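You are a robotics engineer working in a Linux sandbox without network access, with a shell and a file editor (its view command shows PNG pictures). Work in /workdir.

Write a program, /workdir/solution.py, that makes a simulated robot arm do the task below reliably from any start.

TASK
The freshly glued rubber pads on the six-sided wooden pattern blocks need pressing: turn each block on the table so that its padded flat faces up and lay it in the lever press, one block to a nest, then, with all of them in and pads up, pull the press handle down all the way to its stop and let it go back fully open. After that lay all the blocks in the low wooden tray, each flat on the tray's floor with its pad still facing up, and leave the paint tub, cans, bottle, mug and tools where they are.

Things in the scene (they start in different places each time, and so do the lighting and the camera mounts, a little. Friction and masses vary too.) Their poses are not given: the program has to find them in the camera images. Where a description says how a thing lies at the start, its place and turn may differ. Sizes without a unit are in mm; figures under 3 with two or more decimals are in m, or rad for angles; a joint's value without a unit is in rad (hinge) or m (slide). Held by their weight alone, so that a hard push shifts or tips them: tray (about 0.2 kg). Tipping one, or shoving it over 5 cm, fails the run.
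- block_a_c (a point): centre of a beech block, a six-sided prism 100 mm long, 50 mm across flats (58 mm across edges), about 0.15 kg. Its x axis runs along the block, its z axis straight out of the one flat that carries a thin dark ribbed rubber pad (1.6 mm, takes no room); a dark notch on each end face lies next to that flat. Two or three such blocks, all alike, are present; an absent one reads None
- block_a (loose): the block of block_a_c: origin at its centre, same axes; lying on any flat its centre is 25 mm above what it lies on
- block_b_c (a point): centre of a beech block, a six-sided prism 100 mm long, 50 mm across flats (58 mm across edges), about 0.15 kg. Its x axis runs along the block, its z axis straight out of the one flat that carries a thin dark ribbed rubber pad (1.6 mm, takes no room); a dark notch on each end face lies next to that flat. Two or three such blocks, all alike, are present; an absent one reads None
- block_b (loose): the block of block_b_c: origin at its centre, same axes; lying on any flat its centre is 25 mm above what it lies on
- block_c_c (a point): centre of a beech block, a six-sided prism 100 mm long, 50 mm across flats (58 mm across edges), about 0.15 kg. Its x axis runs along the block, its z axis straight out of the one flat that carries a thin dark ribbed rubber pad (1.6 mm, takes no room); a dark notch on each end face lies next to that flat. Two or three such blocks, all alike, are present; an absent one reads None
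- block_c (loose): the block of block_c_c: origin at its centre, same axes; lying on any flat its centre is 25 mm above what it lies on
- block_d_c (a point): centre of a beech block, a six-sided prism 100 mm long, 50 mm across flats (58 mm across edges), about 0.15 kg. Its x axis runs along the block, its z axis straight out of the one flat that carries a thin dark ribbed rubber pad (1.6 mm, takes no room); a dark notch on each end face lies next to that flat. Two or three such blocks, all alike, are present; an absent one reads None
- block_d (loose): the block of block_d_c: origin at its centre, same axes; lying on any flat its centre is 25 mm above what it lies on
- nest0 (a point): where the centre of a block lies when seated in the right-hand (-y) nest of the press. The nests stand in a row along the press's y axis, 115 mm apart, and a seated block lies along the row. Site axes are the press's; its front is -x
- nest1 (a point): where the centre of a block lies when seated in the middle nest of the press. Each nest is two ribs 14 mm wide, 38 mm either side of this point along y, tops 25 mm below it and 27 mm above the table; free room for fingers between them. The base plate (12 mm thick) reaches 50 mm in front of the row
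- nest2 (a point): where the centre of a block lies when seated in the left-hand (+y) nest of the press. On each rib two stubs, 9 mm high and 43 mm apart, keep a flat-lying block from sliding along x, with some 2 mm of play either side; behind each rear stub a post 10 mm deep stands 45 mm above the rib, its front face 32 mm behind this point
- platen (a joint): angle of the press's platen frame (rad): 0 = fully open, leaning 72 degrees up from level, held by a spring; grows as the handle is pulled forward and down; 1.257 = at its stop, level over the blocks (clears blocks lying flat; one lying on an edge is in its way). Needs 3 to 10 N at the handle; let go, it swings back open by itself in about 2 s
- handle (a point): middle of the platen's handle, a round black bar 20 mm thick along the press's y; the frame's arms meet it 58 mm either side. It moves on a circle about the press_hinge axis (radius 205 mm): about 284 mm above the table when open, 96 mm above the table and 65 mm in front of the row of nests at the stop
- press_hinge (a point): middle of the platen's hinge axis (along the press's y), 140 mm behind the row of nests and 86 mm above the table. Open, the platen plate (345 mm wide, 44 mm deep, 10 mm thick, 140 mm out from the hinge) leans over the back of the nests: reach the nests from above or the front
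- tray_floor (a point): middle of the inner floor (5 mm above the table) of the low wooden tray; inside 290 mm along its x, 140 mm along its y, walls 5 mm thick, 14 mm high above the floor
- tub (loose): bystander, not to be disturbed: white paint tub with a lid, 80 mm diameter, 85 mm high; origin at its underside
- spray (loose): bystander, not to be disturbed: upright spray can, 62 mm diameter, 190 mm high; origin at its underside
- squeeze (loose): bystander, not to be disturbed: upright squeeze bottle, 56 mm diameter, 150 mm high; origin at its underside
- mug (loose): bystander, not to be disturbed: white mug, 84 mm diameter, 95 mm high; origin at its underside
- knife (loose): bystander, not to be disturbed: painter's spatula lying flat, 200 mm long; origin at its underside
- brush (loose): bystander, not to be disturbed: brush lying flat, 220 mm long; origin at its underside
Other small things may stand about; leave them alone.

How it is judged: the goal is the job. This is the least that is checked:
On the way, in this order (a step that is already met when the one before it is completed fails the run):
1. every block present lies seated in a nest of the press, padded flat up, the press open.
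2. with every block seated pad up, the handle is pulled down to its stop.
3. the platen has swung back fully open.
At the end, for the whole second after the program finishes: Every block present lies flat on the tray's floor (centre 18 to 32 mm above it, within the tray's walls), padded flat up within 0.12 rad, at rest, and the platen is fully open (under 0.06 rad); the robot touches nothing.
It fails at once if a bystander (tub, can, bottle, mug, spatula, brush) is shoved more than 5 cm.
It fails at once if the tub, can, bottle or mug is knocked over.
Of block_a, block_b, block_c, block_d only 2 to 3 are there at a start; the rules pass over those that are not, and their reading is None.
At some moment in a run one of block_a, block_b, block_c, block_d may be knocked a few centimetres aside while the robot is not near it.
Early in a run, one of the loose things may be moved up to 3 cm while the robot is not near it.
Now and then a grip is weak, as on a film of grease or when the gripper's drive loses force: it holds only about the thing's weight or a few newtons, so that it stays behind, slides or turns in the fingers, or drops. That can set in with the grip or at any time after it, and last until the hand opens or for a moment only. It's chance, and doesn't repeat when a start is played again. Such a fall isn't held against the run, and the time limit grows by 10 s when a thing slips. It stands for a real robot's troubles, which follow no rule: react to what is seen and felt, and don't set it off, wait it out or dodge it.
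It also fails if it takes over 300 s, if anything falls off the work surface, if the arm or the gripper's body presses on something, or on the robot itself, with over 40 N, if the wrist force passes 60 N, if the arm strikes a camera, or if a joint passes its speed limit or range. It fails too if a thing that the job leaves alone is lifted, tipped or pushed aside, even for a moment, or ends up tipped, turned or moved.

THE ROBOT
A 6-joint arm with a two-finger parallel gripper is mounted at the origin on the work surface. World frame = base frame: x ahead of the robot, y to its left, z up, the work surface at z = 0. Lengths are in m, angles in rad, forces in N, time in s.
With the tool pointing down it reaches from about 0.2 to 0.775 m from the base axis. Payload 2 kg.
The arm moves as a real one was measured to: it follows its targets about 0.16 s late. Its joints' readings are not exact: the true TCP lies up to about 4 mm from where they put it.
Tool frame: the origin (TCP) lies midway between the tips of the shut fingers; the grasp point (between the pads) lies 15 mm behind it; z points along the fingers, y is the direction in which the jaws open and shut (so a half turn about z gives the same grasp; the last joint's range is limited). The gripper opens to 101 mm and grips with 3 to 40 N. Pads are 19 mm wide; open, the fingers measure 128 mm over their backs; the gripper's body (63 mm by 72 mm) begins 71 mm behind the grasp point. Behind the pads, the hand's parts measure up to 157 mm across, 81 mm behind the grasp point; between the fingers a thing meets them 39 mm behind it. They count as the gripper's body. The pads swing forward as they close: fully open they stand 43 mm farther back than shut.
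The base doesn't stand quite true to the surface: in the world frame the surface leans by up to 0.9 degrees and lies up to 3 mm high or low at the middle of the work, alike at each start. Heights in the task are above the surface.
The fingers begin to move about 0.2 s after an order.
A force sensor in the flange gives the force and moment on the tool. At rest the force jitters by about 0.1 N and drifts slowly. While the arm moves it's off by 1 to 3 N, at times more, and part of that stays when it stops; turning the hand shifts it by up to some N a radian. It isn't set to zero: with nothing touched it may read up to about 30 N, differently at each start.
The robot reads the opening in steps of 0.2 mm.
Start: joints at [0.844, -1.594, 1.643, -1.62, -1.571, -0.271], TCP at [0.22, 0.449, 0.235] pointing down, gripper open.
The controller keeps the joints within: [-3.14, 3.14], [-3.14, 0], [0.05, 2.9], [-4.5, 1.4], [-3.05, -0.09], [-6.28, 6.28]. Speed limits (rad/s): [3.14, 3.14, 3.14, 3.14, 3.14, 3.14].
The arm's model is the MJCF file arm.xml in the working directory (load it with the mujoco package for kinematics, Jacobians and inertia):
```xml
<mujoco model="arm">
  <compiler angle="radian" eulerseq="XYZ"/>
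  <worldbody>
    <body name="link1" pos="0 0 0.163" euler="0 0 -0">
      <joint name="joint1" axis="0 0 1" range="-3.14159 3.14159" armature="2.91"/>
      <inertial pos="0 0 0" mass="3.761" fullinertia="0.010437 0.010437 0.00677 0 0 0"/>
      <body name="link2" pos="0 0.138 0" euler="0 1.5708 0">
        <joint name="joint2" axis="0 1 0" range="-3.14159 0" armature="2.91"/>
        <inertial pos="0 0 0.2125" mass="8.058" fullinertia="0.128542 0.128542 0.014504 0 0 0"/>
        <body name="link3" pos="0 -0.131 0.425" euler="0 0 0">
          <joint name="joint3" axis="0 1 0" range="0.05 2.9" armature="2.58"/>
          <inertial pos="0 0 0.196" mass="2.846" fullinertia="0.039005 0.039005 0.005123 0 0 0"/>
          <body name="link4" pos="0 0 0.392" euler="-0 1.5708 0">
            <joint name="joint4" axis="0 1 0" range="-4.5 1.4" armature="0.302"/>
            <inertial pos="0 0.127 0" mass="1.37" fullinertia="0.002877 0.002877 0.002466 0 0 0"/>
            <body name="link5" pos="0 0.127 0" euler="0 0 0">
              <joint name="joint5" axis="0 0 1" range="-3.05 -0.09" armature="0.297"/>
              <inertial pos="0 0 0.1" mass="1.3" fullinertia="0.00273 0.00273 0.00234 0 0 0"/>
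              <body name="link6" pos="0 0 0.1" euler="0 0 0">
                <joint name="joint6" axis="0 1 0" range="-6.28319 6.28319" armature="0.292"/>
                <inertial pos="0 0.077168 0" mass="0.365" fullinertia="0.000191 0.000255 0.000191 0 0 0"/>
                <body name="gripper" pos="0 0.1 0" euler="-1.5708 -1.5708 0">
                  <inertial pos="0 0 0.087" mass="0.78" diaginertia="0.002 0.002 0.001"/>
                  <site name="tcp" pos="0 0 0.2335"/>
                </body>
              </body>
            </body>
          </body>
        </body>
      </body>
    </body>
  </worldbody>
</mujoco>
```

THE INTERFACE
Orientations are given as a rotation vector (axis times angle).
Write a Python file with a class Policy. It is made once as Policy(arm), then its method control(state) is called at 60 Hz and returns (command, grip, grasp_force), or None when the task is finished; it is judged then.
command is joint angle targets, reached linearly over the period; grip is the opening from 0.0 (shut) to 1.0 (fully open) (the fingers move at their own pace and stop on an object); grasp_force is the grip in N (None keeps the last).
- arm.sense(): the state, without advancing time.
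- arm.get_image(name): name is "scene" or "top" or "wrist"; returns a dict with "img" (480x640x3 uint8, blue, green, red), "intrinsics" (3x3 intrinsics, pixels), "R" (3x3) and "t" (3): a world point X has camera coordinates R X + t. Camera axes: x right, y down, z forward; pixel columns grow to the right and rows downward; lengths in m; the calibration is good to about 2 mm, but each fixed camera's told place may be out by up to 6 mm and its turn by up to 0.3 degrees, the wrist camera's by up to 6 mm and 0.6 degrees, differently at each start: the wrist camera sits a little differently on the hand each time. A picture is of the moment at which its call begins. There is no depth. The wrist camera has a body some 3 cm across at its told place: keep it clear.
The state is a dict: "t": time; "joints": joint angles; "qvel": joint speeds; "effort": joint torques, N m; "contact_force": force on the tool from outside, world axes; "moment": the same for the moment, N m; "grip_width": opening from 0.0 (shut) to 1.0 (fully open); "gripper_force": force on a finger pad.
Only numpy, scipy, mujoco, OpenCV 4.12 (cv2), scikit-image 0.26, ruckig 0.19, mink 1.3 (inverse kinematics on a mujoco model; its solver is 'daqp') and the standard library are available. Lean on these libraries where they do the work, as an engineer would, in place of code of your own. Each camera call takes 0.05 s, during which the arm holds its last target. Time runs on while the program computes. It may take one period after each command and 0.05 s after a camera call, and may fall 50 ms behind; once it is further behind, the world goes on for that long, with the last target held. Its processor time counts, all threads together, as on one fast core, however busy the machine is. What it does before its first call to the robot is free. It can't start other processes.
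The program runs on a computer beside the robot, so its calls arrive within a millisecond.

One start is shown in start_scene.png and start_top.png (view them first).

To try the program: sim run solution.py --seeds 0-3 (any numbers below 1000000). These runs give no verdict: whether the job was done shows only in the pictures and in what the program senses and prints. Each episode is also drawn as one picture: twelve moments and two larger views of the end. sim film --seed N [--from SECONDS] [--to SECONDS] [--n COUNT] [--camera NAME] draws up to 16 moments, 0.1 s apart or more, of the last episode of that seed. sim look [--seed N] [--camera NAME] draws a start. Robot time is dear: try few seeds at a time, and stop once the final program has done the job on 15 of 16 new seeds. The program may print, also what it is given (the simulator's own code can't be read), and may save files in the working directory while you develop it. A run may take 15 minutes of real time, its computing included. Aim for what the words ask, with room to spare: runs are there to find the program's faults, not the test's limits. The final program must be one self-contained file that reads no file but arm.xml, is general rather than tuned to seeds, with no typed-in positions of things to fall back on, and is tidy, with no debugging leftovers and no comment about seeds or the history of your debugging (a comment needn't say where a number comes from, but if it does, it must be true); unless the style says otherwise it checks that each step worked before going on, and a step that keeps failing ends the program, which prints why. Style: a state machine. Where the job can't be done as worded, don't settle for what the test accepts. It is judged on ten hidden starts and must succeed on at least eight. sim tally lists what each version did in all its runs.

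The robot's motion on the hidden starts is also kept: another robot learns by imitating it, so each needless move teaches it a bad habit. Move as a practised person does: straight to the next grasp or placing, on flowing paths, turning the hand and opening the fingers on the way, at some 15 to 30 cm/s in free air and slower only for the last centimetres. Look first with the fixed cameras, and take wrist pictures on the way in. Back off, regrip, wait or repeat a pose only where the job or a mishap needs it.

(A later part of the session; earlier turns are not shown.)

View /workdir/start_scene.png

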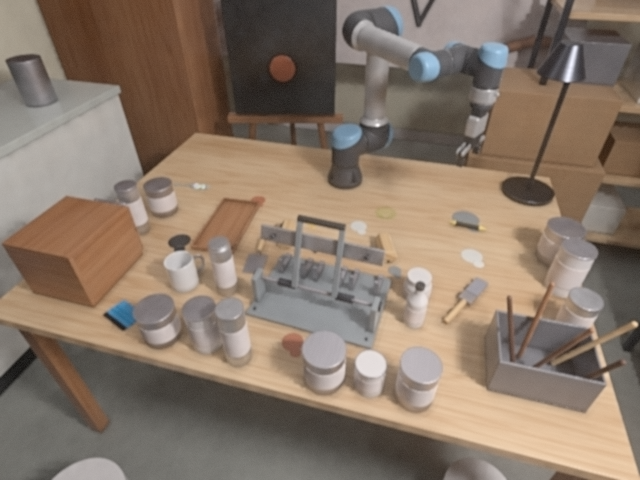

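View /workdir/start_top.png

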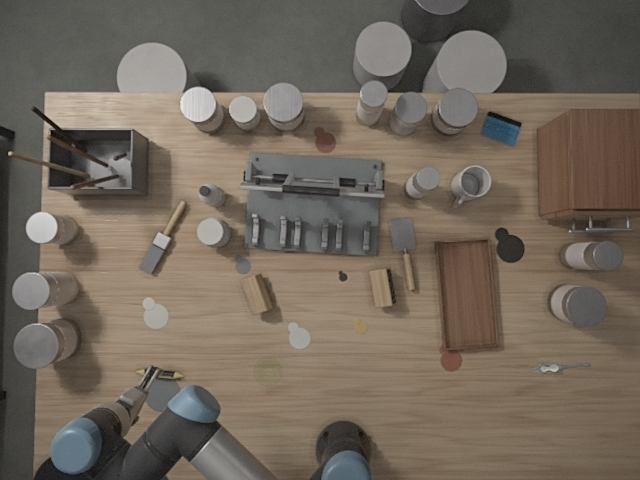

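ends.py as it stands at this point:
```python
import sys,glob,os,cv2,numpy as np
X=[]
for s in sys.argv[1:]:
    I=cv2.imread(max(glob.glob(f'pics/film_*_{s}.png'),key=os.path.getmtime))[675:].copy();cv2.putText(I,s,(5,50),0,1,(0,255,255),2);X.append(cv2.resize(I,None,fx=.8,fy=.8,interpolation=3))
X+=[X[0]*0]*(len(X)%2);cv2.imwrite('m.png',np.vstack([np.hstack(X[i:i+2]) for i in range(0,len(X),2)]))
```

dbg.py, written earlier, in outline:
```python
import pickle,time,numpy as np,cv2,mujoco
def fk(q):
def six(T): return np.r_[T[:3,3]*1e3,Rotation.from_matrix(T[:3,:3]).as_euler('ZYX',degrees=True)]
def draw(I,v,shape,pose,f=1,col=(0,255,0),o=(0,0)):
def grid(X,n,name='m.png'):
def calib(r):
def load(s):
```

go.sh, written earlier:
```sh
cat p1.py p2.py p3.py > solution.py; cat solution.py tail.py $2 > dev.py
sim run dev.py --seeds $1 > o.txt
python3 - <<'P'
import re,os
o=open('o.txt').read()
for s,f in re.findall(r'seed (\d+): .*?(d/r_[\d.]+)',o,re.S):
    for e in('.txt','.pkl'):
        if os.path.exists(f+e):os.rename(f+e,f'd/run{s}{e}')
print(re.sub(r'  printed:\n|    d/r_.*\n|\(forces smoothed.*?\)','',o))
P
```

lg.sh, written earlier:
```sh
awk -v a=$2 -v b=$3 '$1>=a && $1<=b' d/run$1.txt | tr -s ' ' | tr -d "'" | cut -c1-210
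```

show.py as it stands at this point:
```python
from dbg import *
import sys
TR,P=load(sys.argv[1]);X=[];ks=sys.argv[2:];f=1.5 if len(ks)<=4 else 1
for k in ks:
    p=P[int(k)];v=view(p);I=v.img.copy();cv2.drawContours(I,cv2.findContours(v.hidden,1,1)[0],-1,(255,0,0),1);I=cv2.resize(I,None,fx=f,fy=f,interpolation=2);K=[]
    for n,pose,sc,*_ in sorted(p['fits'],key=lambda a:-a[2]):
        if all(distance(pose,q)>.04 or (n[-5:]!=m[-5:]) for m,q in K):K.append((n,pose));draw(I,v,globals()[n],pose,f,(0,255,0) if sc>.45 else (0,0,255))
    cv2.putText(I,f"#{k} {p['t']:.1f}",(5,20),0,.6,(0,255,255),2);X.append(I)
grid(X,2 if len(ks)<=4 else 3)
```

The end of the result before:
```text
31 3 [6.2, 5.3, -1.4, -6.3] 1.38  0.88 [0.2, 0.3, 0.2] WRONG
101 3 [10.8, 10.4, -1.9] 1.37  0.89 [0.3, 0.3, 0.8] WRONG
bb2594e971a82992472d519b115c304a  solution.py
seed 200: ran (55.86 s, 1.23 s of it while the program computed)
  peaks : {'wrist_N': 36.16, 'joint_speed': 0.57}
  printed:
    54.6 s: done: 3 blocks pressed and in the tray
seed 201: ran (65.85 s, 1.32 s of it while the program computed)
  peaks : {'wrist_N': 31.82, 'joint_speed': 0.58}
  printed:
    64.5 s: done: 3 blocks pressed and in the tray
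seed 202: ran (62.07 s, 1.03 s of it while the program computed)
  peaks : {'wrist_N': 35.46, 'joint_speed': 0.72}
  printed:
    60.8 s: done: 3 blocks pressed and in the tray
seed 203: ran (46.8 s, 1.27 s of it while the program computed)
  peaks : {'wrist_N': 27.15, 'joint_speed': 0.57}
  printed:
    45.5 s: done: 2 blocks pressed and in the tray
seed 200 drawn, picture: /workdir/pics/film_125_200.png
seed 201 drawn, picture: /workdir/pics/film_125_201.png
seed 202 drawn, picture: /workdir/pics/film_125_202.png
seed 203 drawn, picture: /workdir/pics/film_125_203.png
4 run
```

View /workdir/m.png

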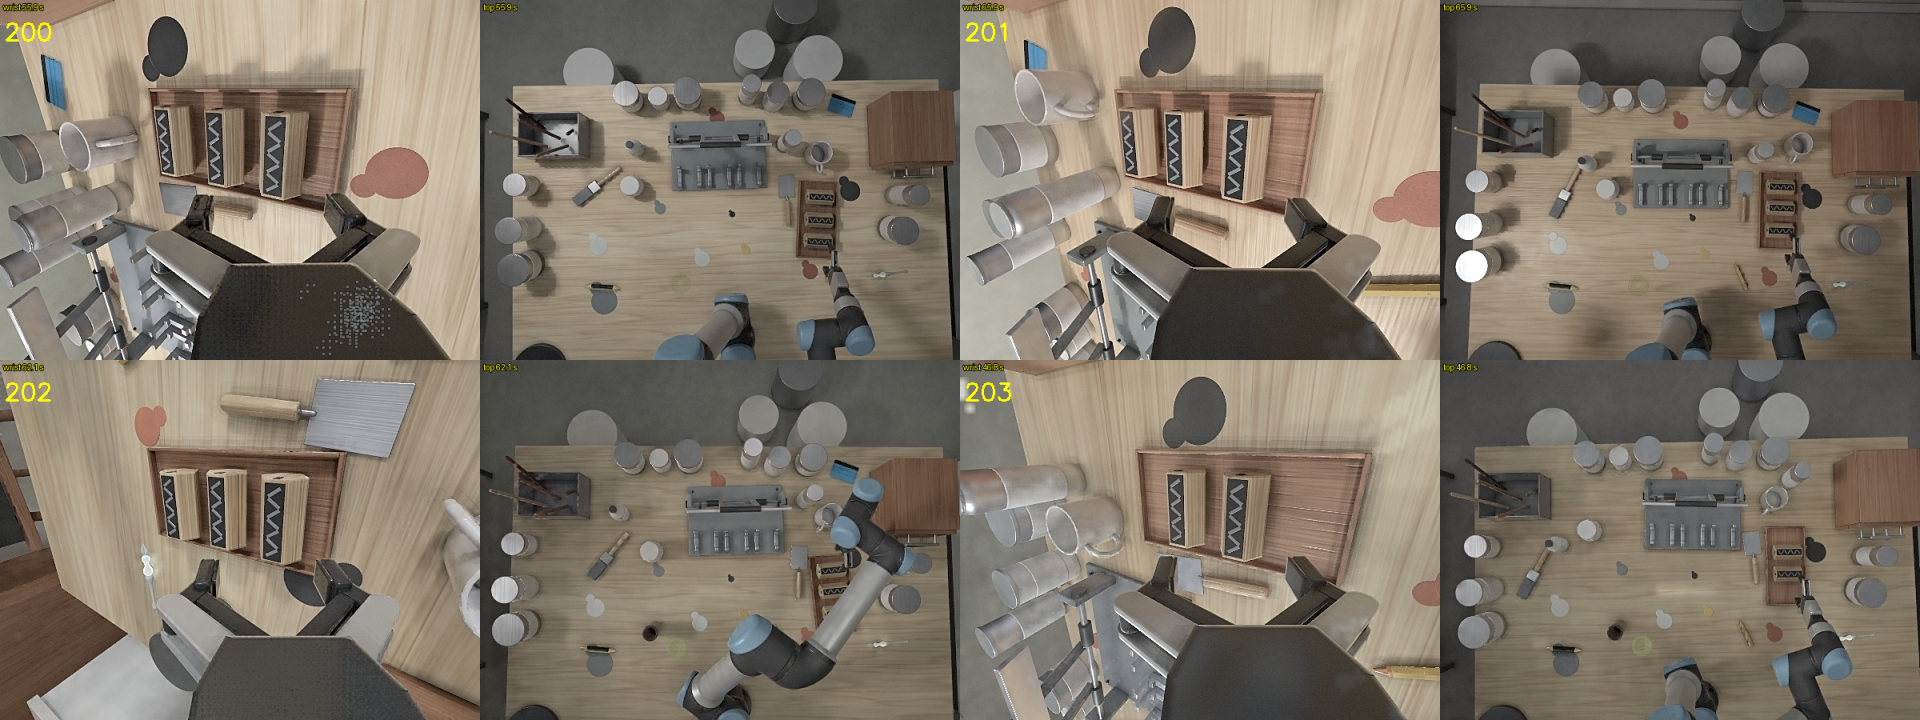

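```bash
cd /workdir && sim film --seed 202 --from 44 --to 61 --n 12 --camera top; cp $(ls -t pics/* | head -1) f.png; sim run solution.py --seeds 204-207 | sed 's/(forces.*limit)//'; python3 ends.py 204 205 206 207
```

View /workdir/f.png

View /workdir/m.png

```text
picture: /workdir/pics/part_1_202.png
seed 204: ran (70.54 s, 0.94 s of it while the program computed)
  peaks : {'wrist_N': 33.4, 'joint_speed': 0.54}
  printed:
    10.8 s: the block slipped out of the fingers
    69.2 s: done: 3 blocks pressed and in the tray
seed 205: ran (56.83 s, 0.74 s of it while the program computed)
  peaks : {'wrist_N': 26.82, 'joint_speed': 0.6}
  printed:
    55.5 s: done: 3 blocks pressed and in the tray
seed 206: ran (37.1 s, 0.83 s of it while the program computed)
  peaks : {'wrist_N': 27.78, 'joint_speed': 0.58}
  printed:
    35.8 s: done: 2 blocks pressed and in the tray
seed 207: ran (42.22 s, 0.73 s of it while the program computed)
  peaks : {'wrist_N': 26.89, 'joint_speed': 0.71}
  printed:
    40.9 s: done: 2 blocks pressed and in the tray
seed 204 drawn, picture: /workdir/pics/film_129_204.png
seed 205 drawn, picture: /workdir/pics/film_129_205.png
seed 206 drawn, picture: /workdir/pics/film_129_206.png
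seed 207 drawn, picture: /workdir/pics/film_129_207.png
4 run
```

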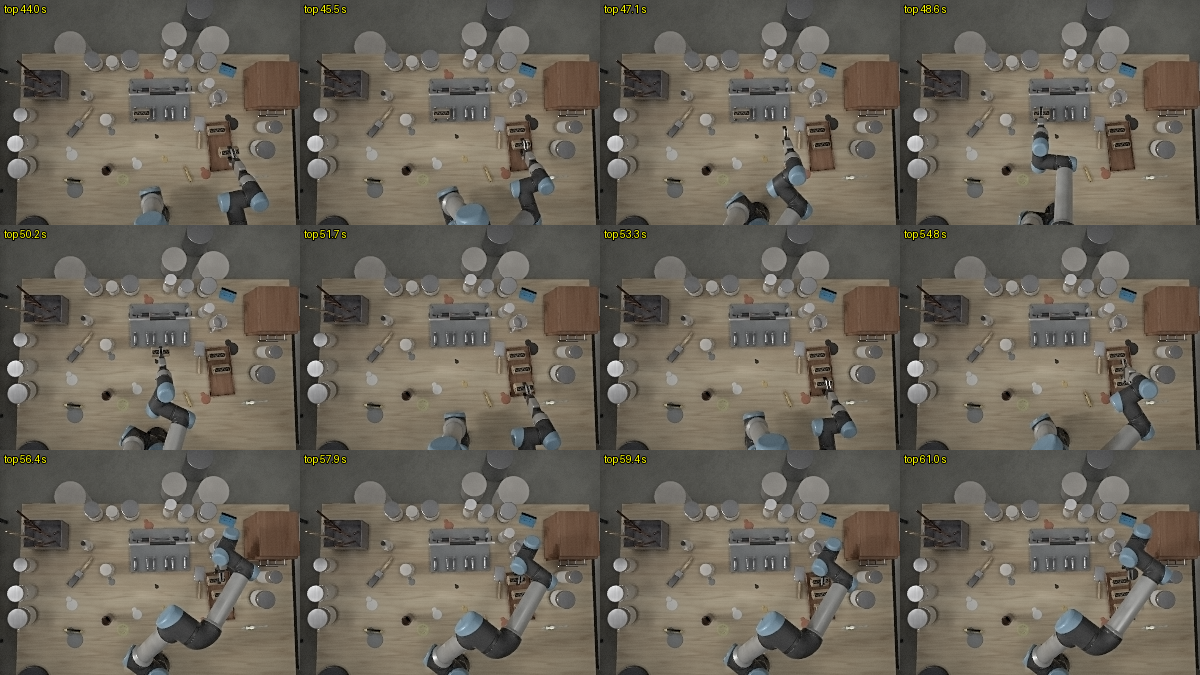

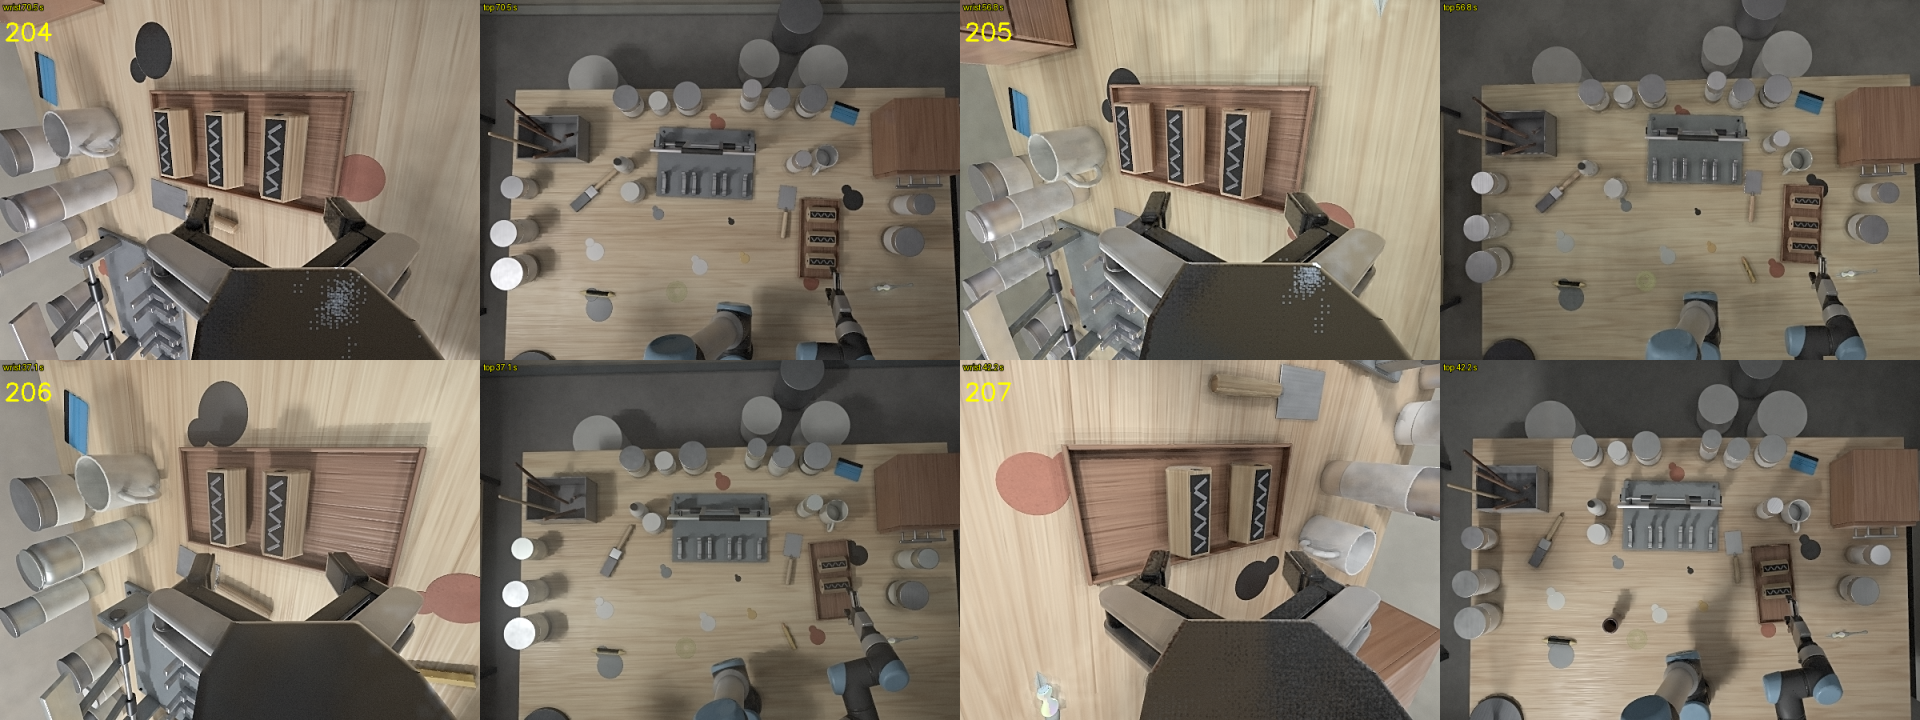

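```bash
cd /workdir && sh go.sh 202; sh lg.sh 202 35 62
```

```text
seed 202: ran (56.28 s, 1.06 s of it while the program computed)
  peaks : {'wrist_N': 34.19, 'joint_speed': 0.71}
    55.0 s: done: 3 blocks pressed and in the tray
seed 202 drawn, picture: /workdir/pics/film_130_202.png
1 run

 36.12 re_held #36 1 True [0.61/0.6] [ 525.6 -241.2 124.4 -87. 0.5 0.3] d [ 0.4 0.3 -0.2] -2.00 None 4ms
 36.12 fixture #36 F True [0.63/0.2] [ 419.4 -391. -3.1 3.3 0. -0.2] d [ 0.1 -1.5 -3.2] 8ms
 36.81 re_held #37 1 True [0.62/0.6] [ 487.6 -383.1 105. -86.7 0.1 0.1] d [-0.1 0.1 0.1] -2.00 None 7ms
 36.81 fixture #37 F True [0.58/0.5] [ 417.1 -392.8 -7.9 4.1 -0.1 -0.4] d [-2.2 -1.7 -4.8] 8ms
 36.89 SET_DOWN 1 hand [ 490.4 -385.7 91.7 93.2 0.4 -29.7] F [ 0.5 0.1 -2.9] w49.5 sq26 to [ 506.5 -386.6 22.5 93.9 0.5 -29.6] 78.00 0.04 tray
 37.62 RELEASE 1 hand [ 505.8 -386.6 25.6 93.9 0.5 -29.6] F [-1.4 -1. 5.6] w49.5 sq26
 37.98 e_block #38 1 True [0.69/0.7, 0.70/0.7] [ 505.5 -386.3 25.5 -86. 0.5 0.3] d [-0.6 -0.1 0.1] -2.00 tray 16ms
 38.06 REACH 2 hand [ 505.8 -386.6 26.1 93.9 0.5 -29.6] F [-0.1 0.3 2.8] w77.3 sq0 to [ 617.1 -136.5 52. 91.9 -0.3 -30.5] 78.00 0.16 None
 39.42 e_block #39 2 True [0.62/0.7] [ 617.1 -136.5 50.4 91.7 -0.1 -0.3] d [ 0. 0. -1.6] -2.00 nest 8ms
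 40.01 e_block #40 2 True [0.69/1.0] [ 617.4 -136.7 51.4 91.9 -0.4 -0.3] d [ 0.3 -0.2 0.9] -2.00 nest 8ms
 40.38 GRASP 2 hand [ 615.9 -136.7 55.4 91.8 -0.4 -30.2] F [-0.1 -0.2 -0.1] w78.1 sq0
 40.89 CARRY 2 hand [ 617.5 -136.7 51.5 91.9 -0.4 -30.3] F [-1.2 -0.1 2.5] w49.5 sq26
 42.58 re_held #44 2 True [0.65/0.5] [ 459.1 -279.8 199.7 93.2 -0.4 -0.2] d [0.3 0.2 0.1] -2.00 None 7ms
 42.58 fixture #44 F True [0.58/0.6] [ 415.7 -391. -8. 4.9 0.2 -0.4] d [-1.5 1.8 -0.2] 8ms
 43.52 re_held #45 2 True [0.70/0.6] [ 388.3 -393.6 117.4 94.8 -0.1 -0.3] d [0. 0.2 0.2] -2.00 None 11ms
 43.52 fixture #45 F True [0.50/0.7] [ 414.3 -389.4 -8.1 5.4 -0.1 -0.3] d [-1.4 1.6 -0.1] 11ms
 43.61 SET_DOWN 2 hand [ 394.1 -393.3 96.3 94.7 0.1 -29.8] F [ 1. 0.2 -2.7] w49.5 sq26 to [ 414. -389.9 21.7 95.3 0.3 -29.5] 78.00 0.32 tray
 44.38 RELEASE 2 hand [ 413.3 -389.9 24.2 95.3 0.3 -29.5] F [-0.7 -1.9 4.4] w49.5 sq26
 44.73 e_block #46 2 True [0.76/0.7, 0.77/0.7] [ 412.9 -389.6 24.5 95.5 -0.3 -0.5] d [-0.8 -0.1 0.2] -2.00 tray 12ms
 44.81 REACH 0 hand [ 413.3 -389.9 24.7 95.3 0.3 -29.5] F [-0.3 -0.4 1.5] w77.3 sq0 to [611.2 94.7 55.5 91.7 -0.4 -30.2] 78.00 0.17 None
 47.08 e_block #47 0 True [0.60/0.7] [612.6 94.5 53.5 -88.6 0.1 0.3] d [ 1.4 -0.2 -2. ] -2.00 nest 8ms
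 47.64 e_block #48 0 True [0.71/1.0] [612.1 94.6 55.5 -88.6 0.4 0.3] d [-0.5 0.1 2. ] -2.00 nest 8ms
 48.01 GRASP 0 hand [610.7 94.4 59.5 91.4 -0.3 -30.3] F [-0. 0.2 -0.5] w78.1 sq0
 48.52 CARRY 0 hand [612.2 94.6 55.7 91.4 -0.4 -30.3] F [-2.7 -0.2 2.9] w49.5 sq25
 50.81 re_held #52 0 True [0.54/0.6] [ 376.3 -270.2 124.9 -85.5 0.5 0.3] d [0.1 0.5 0.2] -2.00 None 8ms
 50.81 fixture #52 F True [0.51/0.4] [ 414.8 -390.1 -7.6 5.4 -0.1 -0.5] d [ 0.5 -0.7 0.5] 8ms
 51.51 re_held #53 0 True [0.60/0.6] [ 308.6 -397.3 102.3 -84.6 0. 0.1] d [ 0.1 0. -0.1] -2.00 None 8ms
 51.51 fixture #53 F True [0.56/0.6] [ 414.7 -388.7 -7.7 5.7 -0.2 -0.5] d [-0. 1.4 -0.1] 4ms
 51.59 SET_DOWN 0 hand [ 311.5 -399.2 88.1 95.2 0.4 -29.7] F [ 0.4 0.8 -2.5] w49.5 sq25 to [ 329.8 -397.6 22.1 95.5 0.5 -29.5] 78.00 0.61 tray
 52.41 RELEASE 0 hand [ 329.2 -397.6 23.7 95.5 0.5 -29.5] F [-0.3 -1. 4.9] w49.5 sq25
 52.76 e_block #54 0 True [0.68/0.7, 0.69/0.7] [ 329. -397.2 23.7 -84.1 0.4 0.3] d [-0.5 -0.1 0. ] -2.00 tray 16ms
 52.76 e_block #54 1 False [0.34/0.8, 0.35/0.8] [ 505.5 -386.3 25.5 -86. 0.5 0.3] d [0. 0. 0.] -2.00 tray 15ms
 52.76 h_block #54 1 True [0.71/0.8, 0.54/0.8, L0.95, 0.54/0.8, L0.95, 0.52/0.9, L0.24, 0.27/0.9] [ 503.5 -360.8 23.3 -84.1 1.1 22.3] d [-2. 25.5 -2.2] -0.20 None 298ms
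 53.08 REACH 1 hand [ 329.2 -397.6 24.2 95.5 0.5 -29.5] F [-0.3 0.5 2.4] w78.1 sq0 to [ 503.5 -360.8 23.3 95.9 -1.1 7.7] 78.00 0.17 None
 54.21 e_block #55 1 True [0.63/1.0, 0.61/1.0, 0.65/1.0, 0.46/1.0] [ 500.2 -361.8 22.9 -85.5 0.2 0.3] d [-3.3 -1. -0.4] -1.70 tray 23ms
 54.29 FINISH 1 hand [ 391.1 -368.8 124.7 95.8 0. -16. ] F [ 2.7 0.7 -0.4] w78.1 sq0
 54.94 e_block #56 1 True [0.72/1.0] [ 498.2 -362.2 25.1 -85.9 0.2 0.3] d [-2. -0.4 2.2] -2.00 tray 8ms
 54.98 !! done: 3 blocks pressed and in the tray
```

```bash
cd /workdir && md5sum solution.py; sim run solution.py --seeds 208-211 | sed 's/(forces.*limit)//'; python3 ends.py 208 209 210 211
```

View /workdir/m.png

```text
bb2594e971a82992472d519b115c304a  solution.py
seed 208: ran (60.08 s, 0.87 s of it while the program computed)
  peaks : {'wrist_N': 32.66, 'joint_speed': 0.56}
  printed:
    58.8 s: done: 3 blocks pressed and in the tray
seed 209: ran (64.22 s, 0.77 s of it while the program computed)
  peaks : {'wrist_N': 33.18, 'joint_speed': 0.57}
  printed:
    62.9 s: done: 3 blocks pressed and in the tray
seed 210: ran (41.28 s, 0.68 s of it while the program computed)
  peaks : {'wrist_N': 31.8, 'joint_speed': 0.7}
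  printed:
    40.0 s: done: 2 blocks pressed and in the tray
seed 211: ran (36.56 s, 0.84 s of it while the program computed)
  peaks : {'wrist_N': 33.7, 'joint_speed': 0.72}
  printed:
    35.3 s: done: 2 blocks pressed and in the tray
seed 208 drawn, picture: /workdir/pics/film_134_208.png
seed 209 drawn, picture: /workdir/pics/film_134_209.png
seed 210 drawn, picture: /workdir/pics/film_134_210.png
seed 211 drawn, picture: /workdir/pics/film_134_211.png
4 run
```

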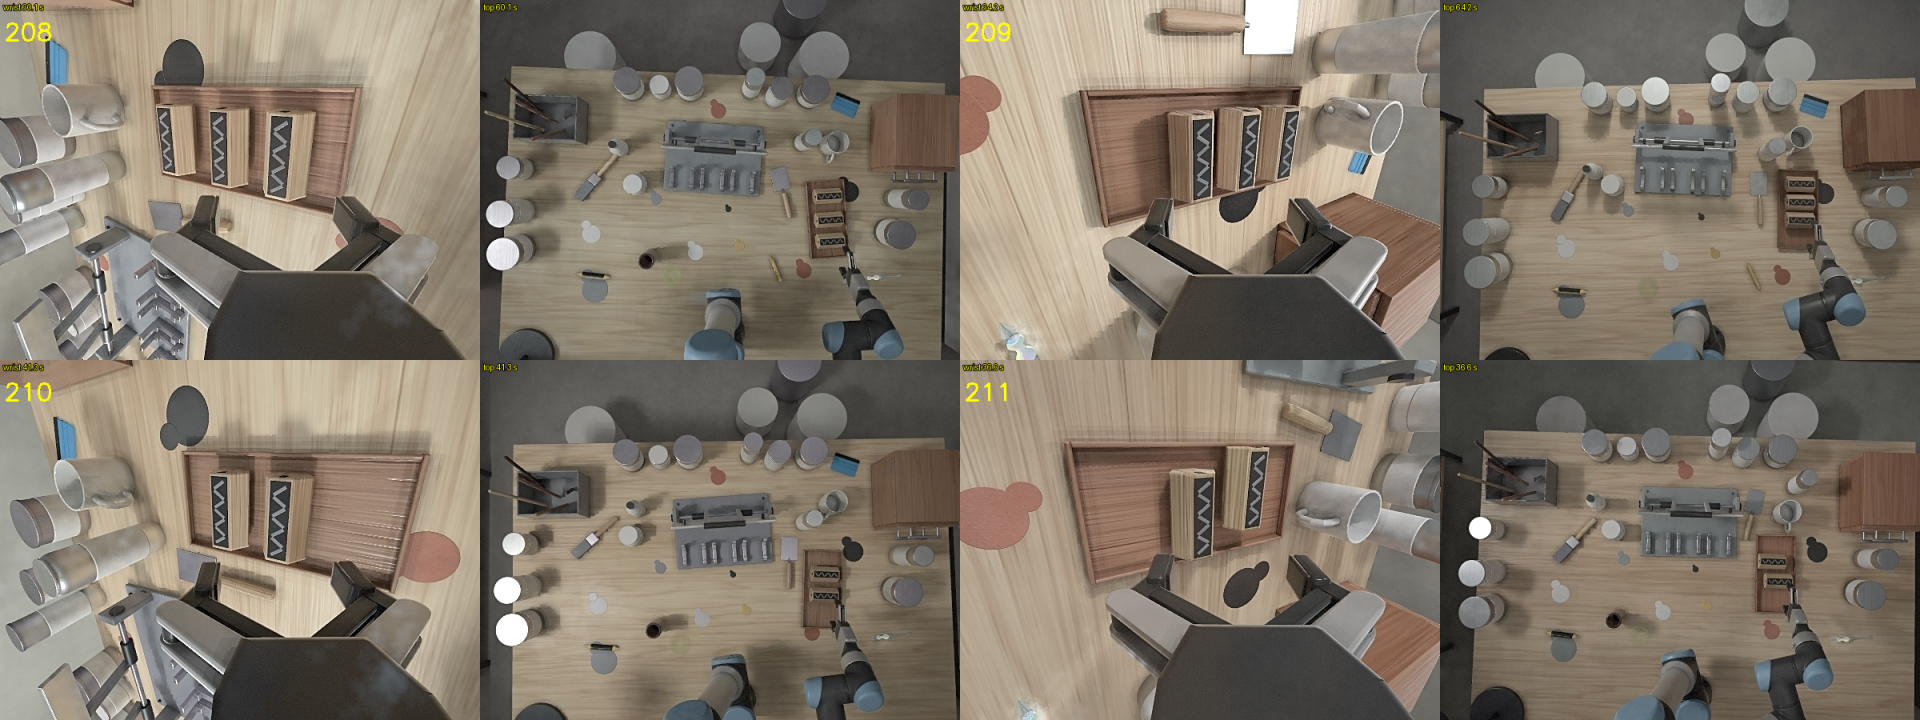

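```bash
cd /workdir && sim run solution.py --seeds 212-215 | sed 's/(forces.*limit)//'; python3 ends.py 212 213 214 215; sim tally | tail -5; md5sum solution.py; awk 'length>120' solution.py; grep -n -i "seed\|debug\|open(\|pickle" solution.py
```

View /workdir/m.png

```text
seed 212: ran (45.99 s, 0.91 s of it while the program computed)
  peaks : {'wrist_N': 31.65, 'joint_speed': 0.56}
  printed:
    what might have been a third block is none
    44.7 s: done: 2 blocks pressed and in the tray
seed 213: ran (60.44 s, 1.02 s of it while the program computed)
  peaks : {'wrist_N': 34.51, 'joint_speed': 0.56}
  printed:
    59.1 s: done: 3 blocks pressed and in the tray
seed 214: ran (63.88 s, 0.72 s of it while the program computed)
  peaks : {'wrist_N': 29.73, 'joint_speed': 0.57}
  printed:
    62.6 s: done: 3 blocks pressed and in the tray
seed 215: ran (65.82 s, 1.25 s of it while the program computed)
  peaks : {'wrist_N': 28.46, 'joint_speed': 0.58}
  printed:
    15.8 s: the block slipped out of the fingers
    64.5 s: done: 3 blocks pressed and in the tray
seed 212 drawn, picture: /workdir/pics/film_138_212.png
seed 213 drawn, picture: /workdir/pics/film_138_213.png
seed 214 drawn, picture: /workdir/pics/film_138_214.png
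seed 215 drawn, picture: /workdir/pics/film_138_215.png
4 run
version 12, dev.py: 4 runs, on seeds 34,100-102; peak wrist force 33 N, highest fall 0 mm, largest shift of a thing to be left alone 0 mm
version 13, probe3.py: 24 runs, on seeds 56-79; peak wrist force 0 N, highest fall 0 mm, largest shift of a thing to be left alone 0 mm
version 14, dev.py: 4 runs, on seeds 56-57,65,78; peak wrist force 35 N, highest fall 0 mm, largest shift of a thing to be left alone 0 mm
version 15, solution.py as it stands: 16 runs, on seeds 200-215; peak wrist force 36 N, highest fall 10 mm, largest shift of a thing to be left alone 9 mm
version 16, dev.py: 1 runs, on seeds 202; peak wrist force 34 N, highest fall 0 mm, largest shift of a thing to be left alone 8 mm
bb2594e971a82992472d519b115c304a  solution.py
```

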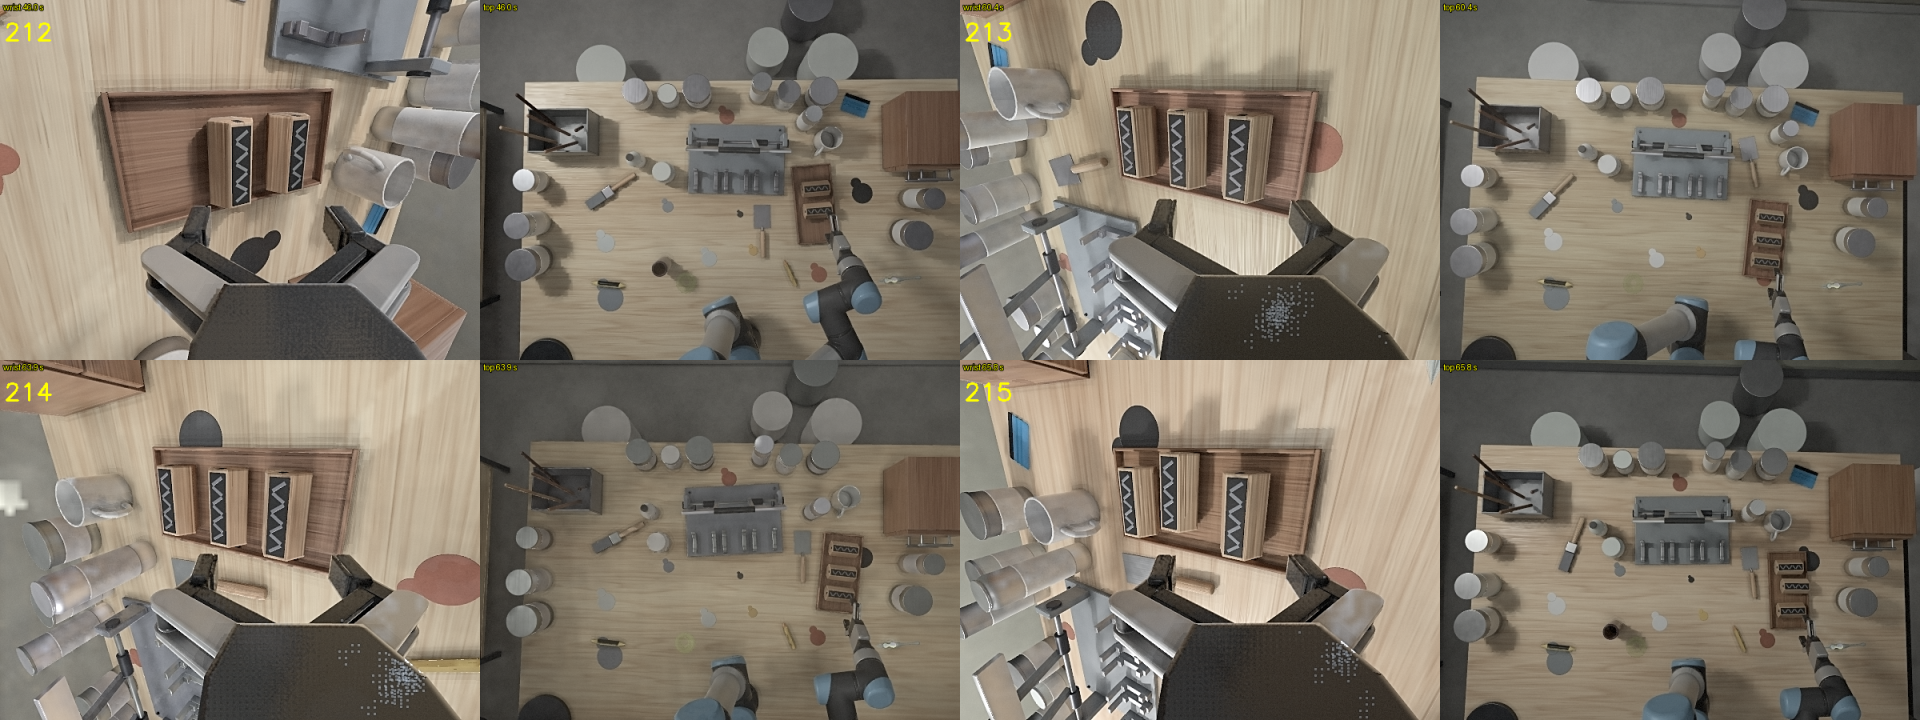

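```bash
cd /workdir && cat > t27.py <<'E'
from dbg import *
TR,P=load(202);T=[p for p in P if abs(p['pose'][2,3]-P[0]['pose'][2,3])<.02];X=[]
g=lambda p:cv2.cvtColor(p['p']['img'],cv2.COLOR_BGR2GRAY)
for p in T[-9:]:
    a,b=g(T[0]),g(p);I=cv2.resize(np.dstack([a,b,b])[150:400,100:560],None,fx=1.4,fy=1.4,interpolation=2);I=cv2.convertScaleAbs(I,alpha=1.5);cv2.putText(I,f"{p['t']:.1f}",(5,20),0,.7,(0,0,255),2);X.append(I)
    print(round(p['t'],1),[six(f[1])[[0,1,3]] for f in p['fits'] if f[0]=='TRAY'][:1])
grid(X,3)
F=np.linalg.norm(TR[:,7:9],axis=1);print([(round(t,1),int(f)) for t,f in zip(TR[(F>4)&(TR[:,0]>34),0].tolist(),F[(F>4)&(TR[:,0]>34)])])
E
python3 t27.py; sim tally --help | head -20
```

View /workdir/m.png

```text
3.0 [array([ 422.75, -386.4 ,    3.72])]
7.6 [array([ 422.42, -386.72,    3.73])]
14.2 [array([ 419.53, -388.04,    3.94])]
20.4 [array([ 421.35, -403.5 ,    6.  ])]
34.1 [array([ 419.58, -388.45,    4.05])]
40.5 [array([ 419.65, -387.4 ,    5.13])]
42.3 []
48.1 [array([ 419.33, -387.67,    4.79])]
50.5 []
[(37.7, 8), (37.7, 10), (37.7, 7), (40.8, 4), (44.4, 6), (44.4, 10), (44.4, 9), (48.4, 4), (52.4, 6), (52.5, 13), (52.5, 11), (52.5, 5)]
usage: sim tally [-h] [program]

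positional arguments:
  program

options:
  -h, --help  show this help message and exit
```

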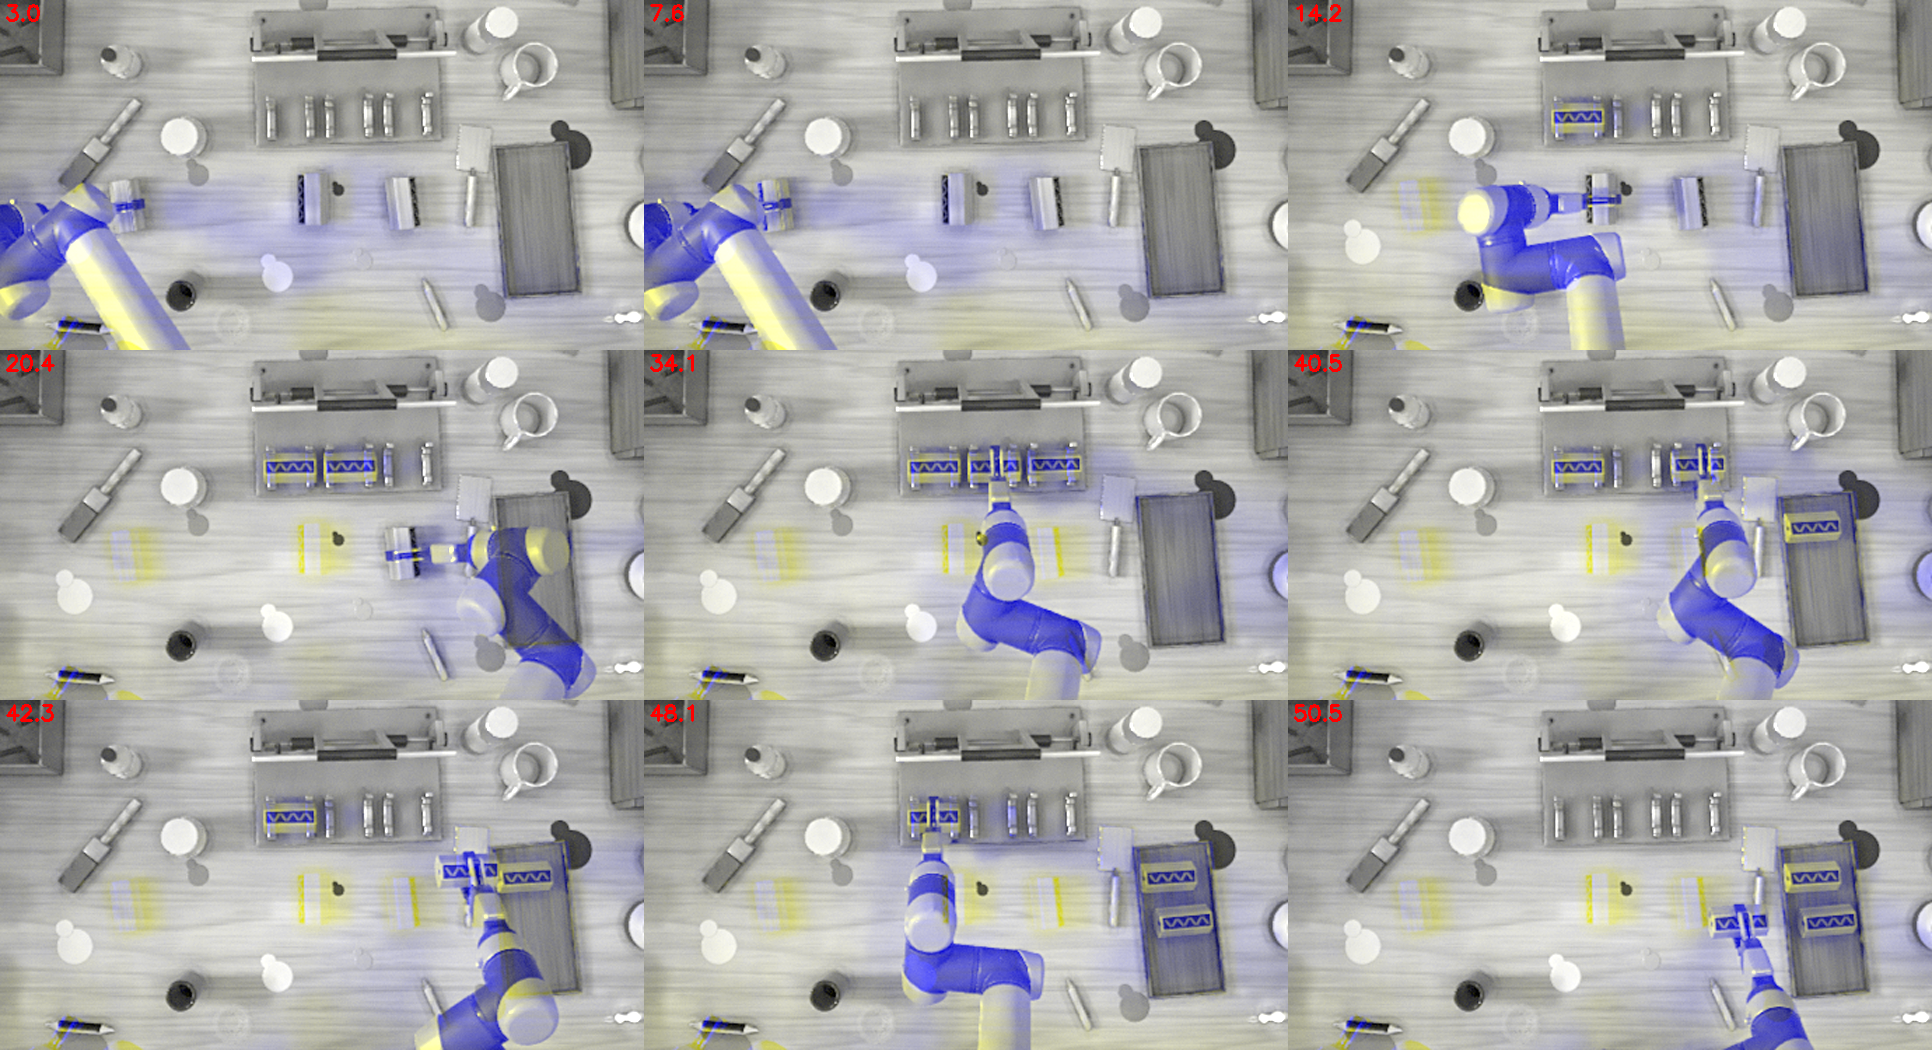

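```bash
cd /workdir && sim film --seed 202 --from 38.0 --to 40.7 --n 12 --camera top; python3 - <<'E'
import cv2,glob,os,numpy as np
I=cv2.imread(max(glob.glob('pics/part_*_202.png'),key=os.path.getmtime));h,w=I.shape[0]//3,I.shape[1]//4;X=[]
for r in range(3):
    for c in range(4):
        t=I[r*h:(r+1)*h,c*w:(c+1)*w];J=cv2.resize(t[int(.42*h):int(.82*h),int(.55*w):int(.88*w)],(480,430),interpolation=2);J=cv2.convertScaleAbs(J,alpha=1.5);J[:28,:140]=cv2.resize(t[:14,:70],(140,28));X.append(J)
cv2.imwrite('m.png',np.vstack([np.hstack(X[i:i+4]) for i in(0,4,8)]))
E
```

View /workdir/m.png

```text
picture: /workdir/pics/part_2_202.png
```

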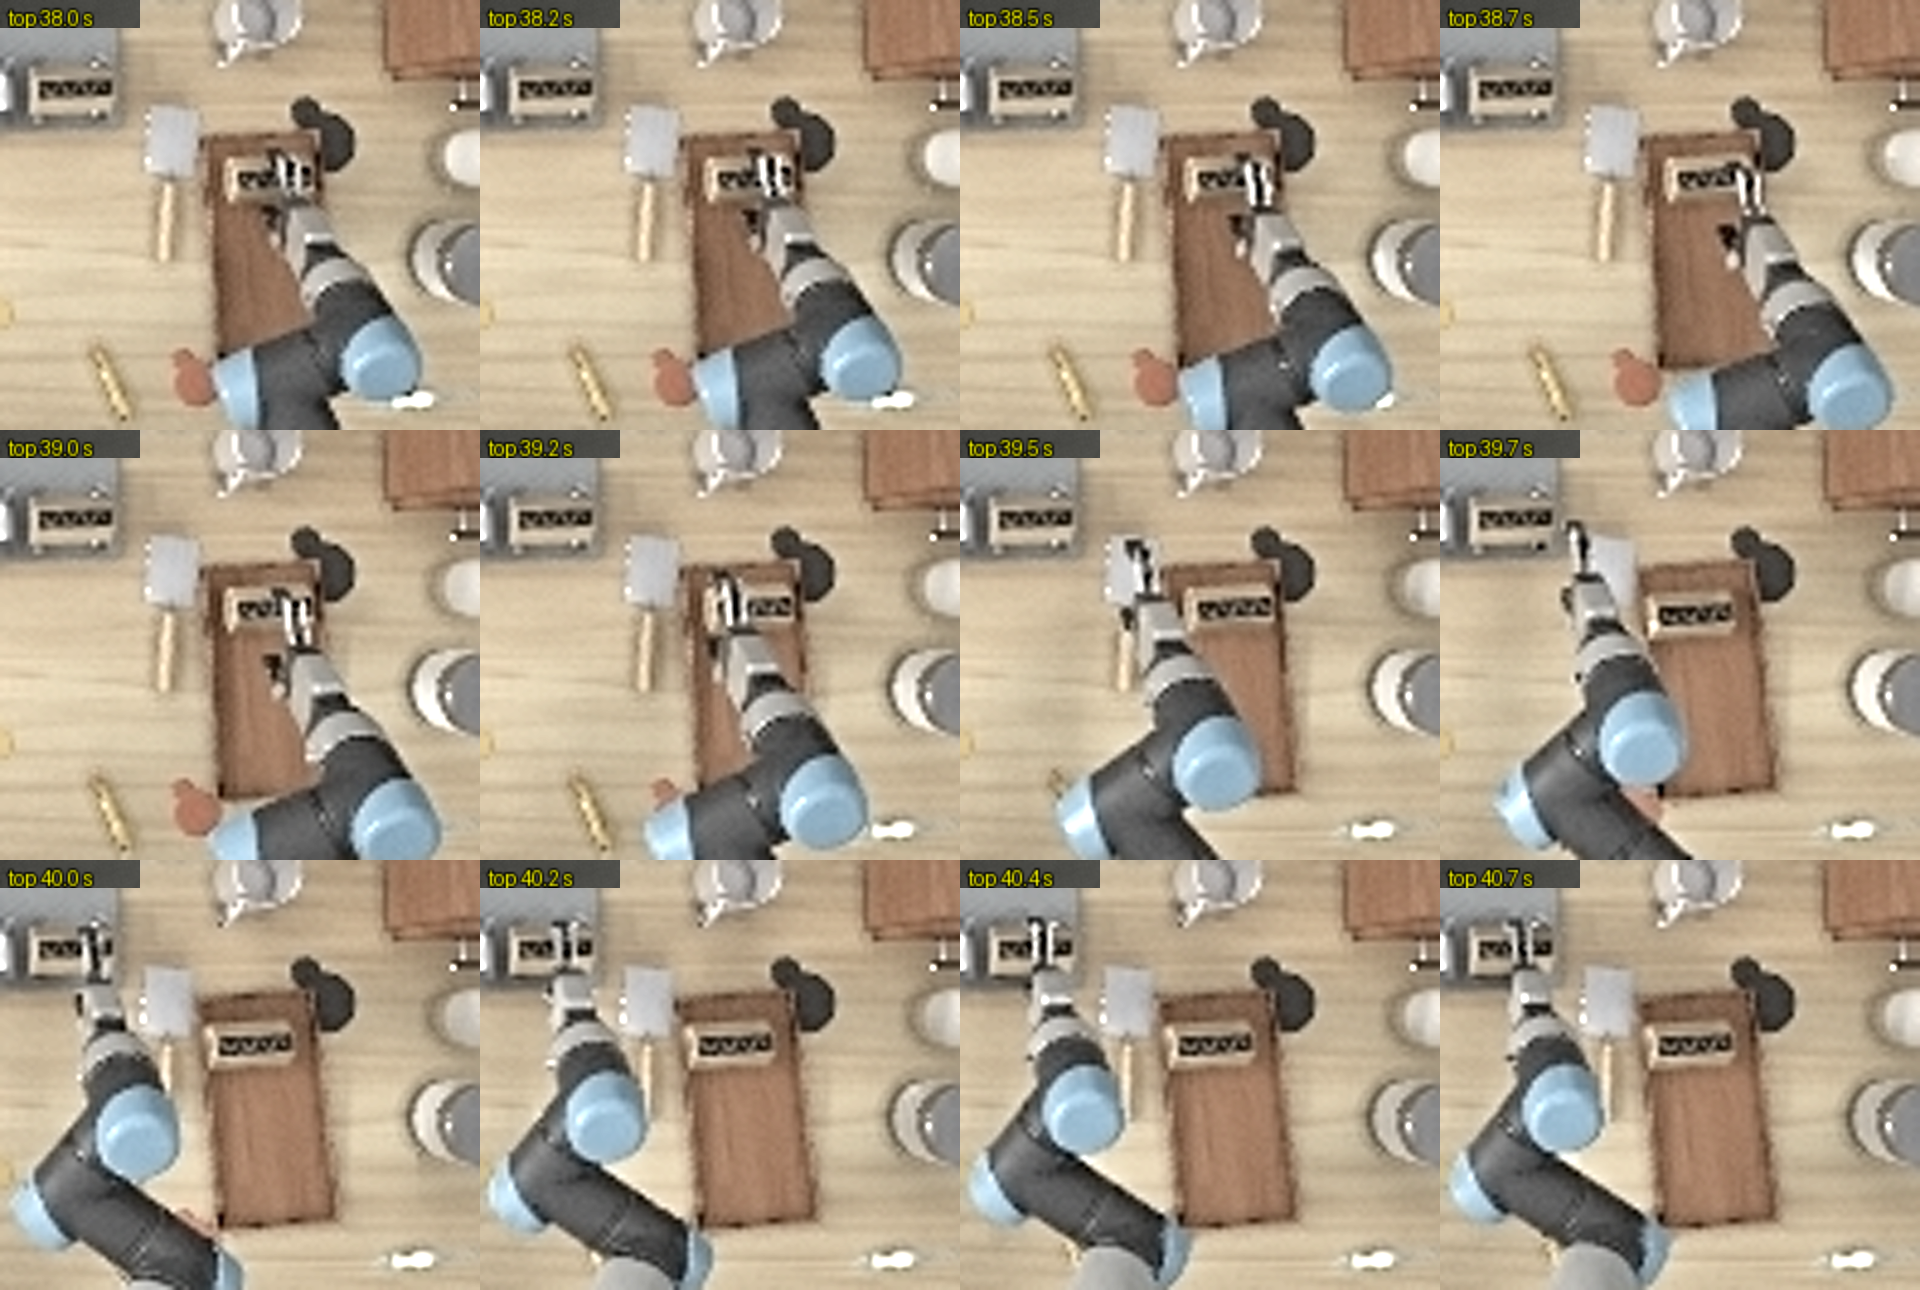

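```bash
cd /workdir && python3 - <<'E'
from dbg import *
TR,P=load(202)
for p in [p for p in P if abs(p['pose'][2,3]-P[0]['pose'][2,3])<.02]:
    v=View(p['p']);pl=Plan(v,0);m=cv2.morphologyEx(np.uint8(pl.over_table()[...,1]<-.3),cv2.MORPH_OPEN,np.ones((7,7)))
    n,_,st,ce=cv2.connectedComponentsWithStats(m)
    print(round(p['t'],1),[(pl.place(c[1],c[0])*1e3,int(s[4])) for s,c in zip(st,ce) if np.linalg.norm(pl.place(c[1],c[0])-(.56,-.26))<.04])
E
md5sum solution.py; wc -l solution.py
```

```text
0.0 [(array([ 554.53, -273.12]), 909)]
3.0 [(array([ 554.51, -273.06]), 910)]
7.6 [(array([ 554.53, -273.14]), 912)]
14.2 [(array([ 554.64, -273.12]), 906)]
20.4 [(array([ 554.07, -272.89]), 888)]
34.1 [(array([ 553.96, -273.07]), 888)]
40.5 [(array([ 553.64, -266.83]), 926)]
42.3 [(array([ 555.55, -270.08]), 788)]
48.1 [(array([ 553.84, -267.23]), 911)]
50.5 [(array([ 553.84, -267.16]), 912)]
bb2594e971a82992472d519b115c304a  solution.py
1855 solution.py
```

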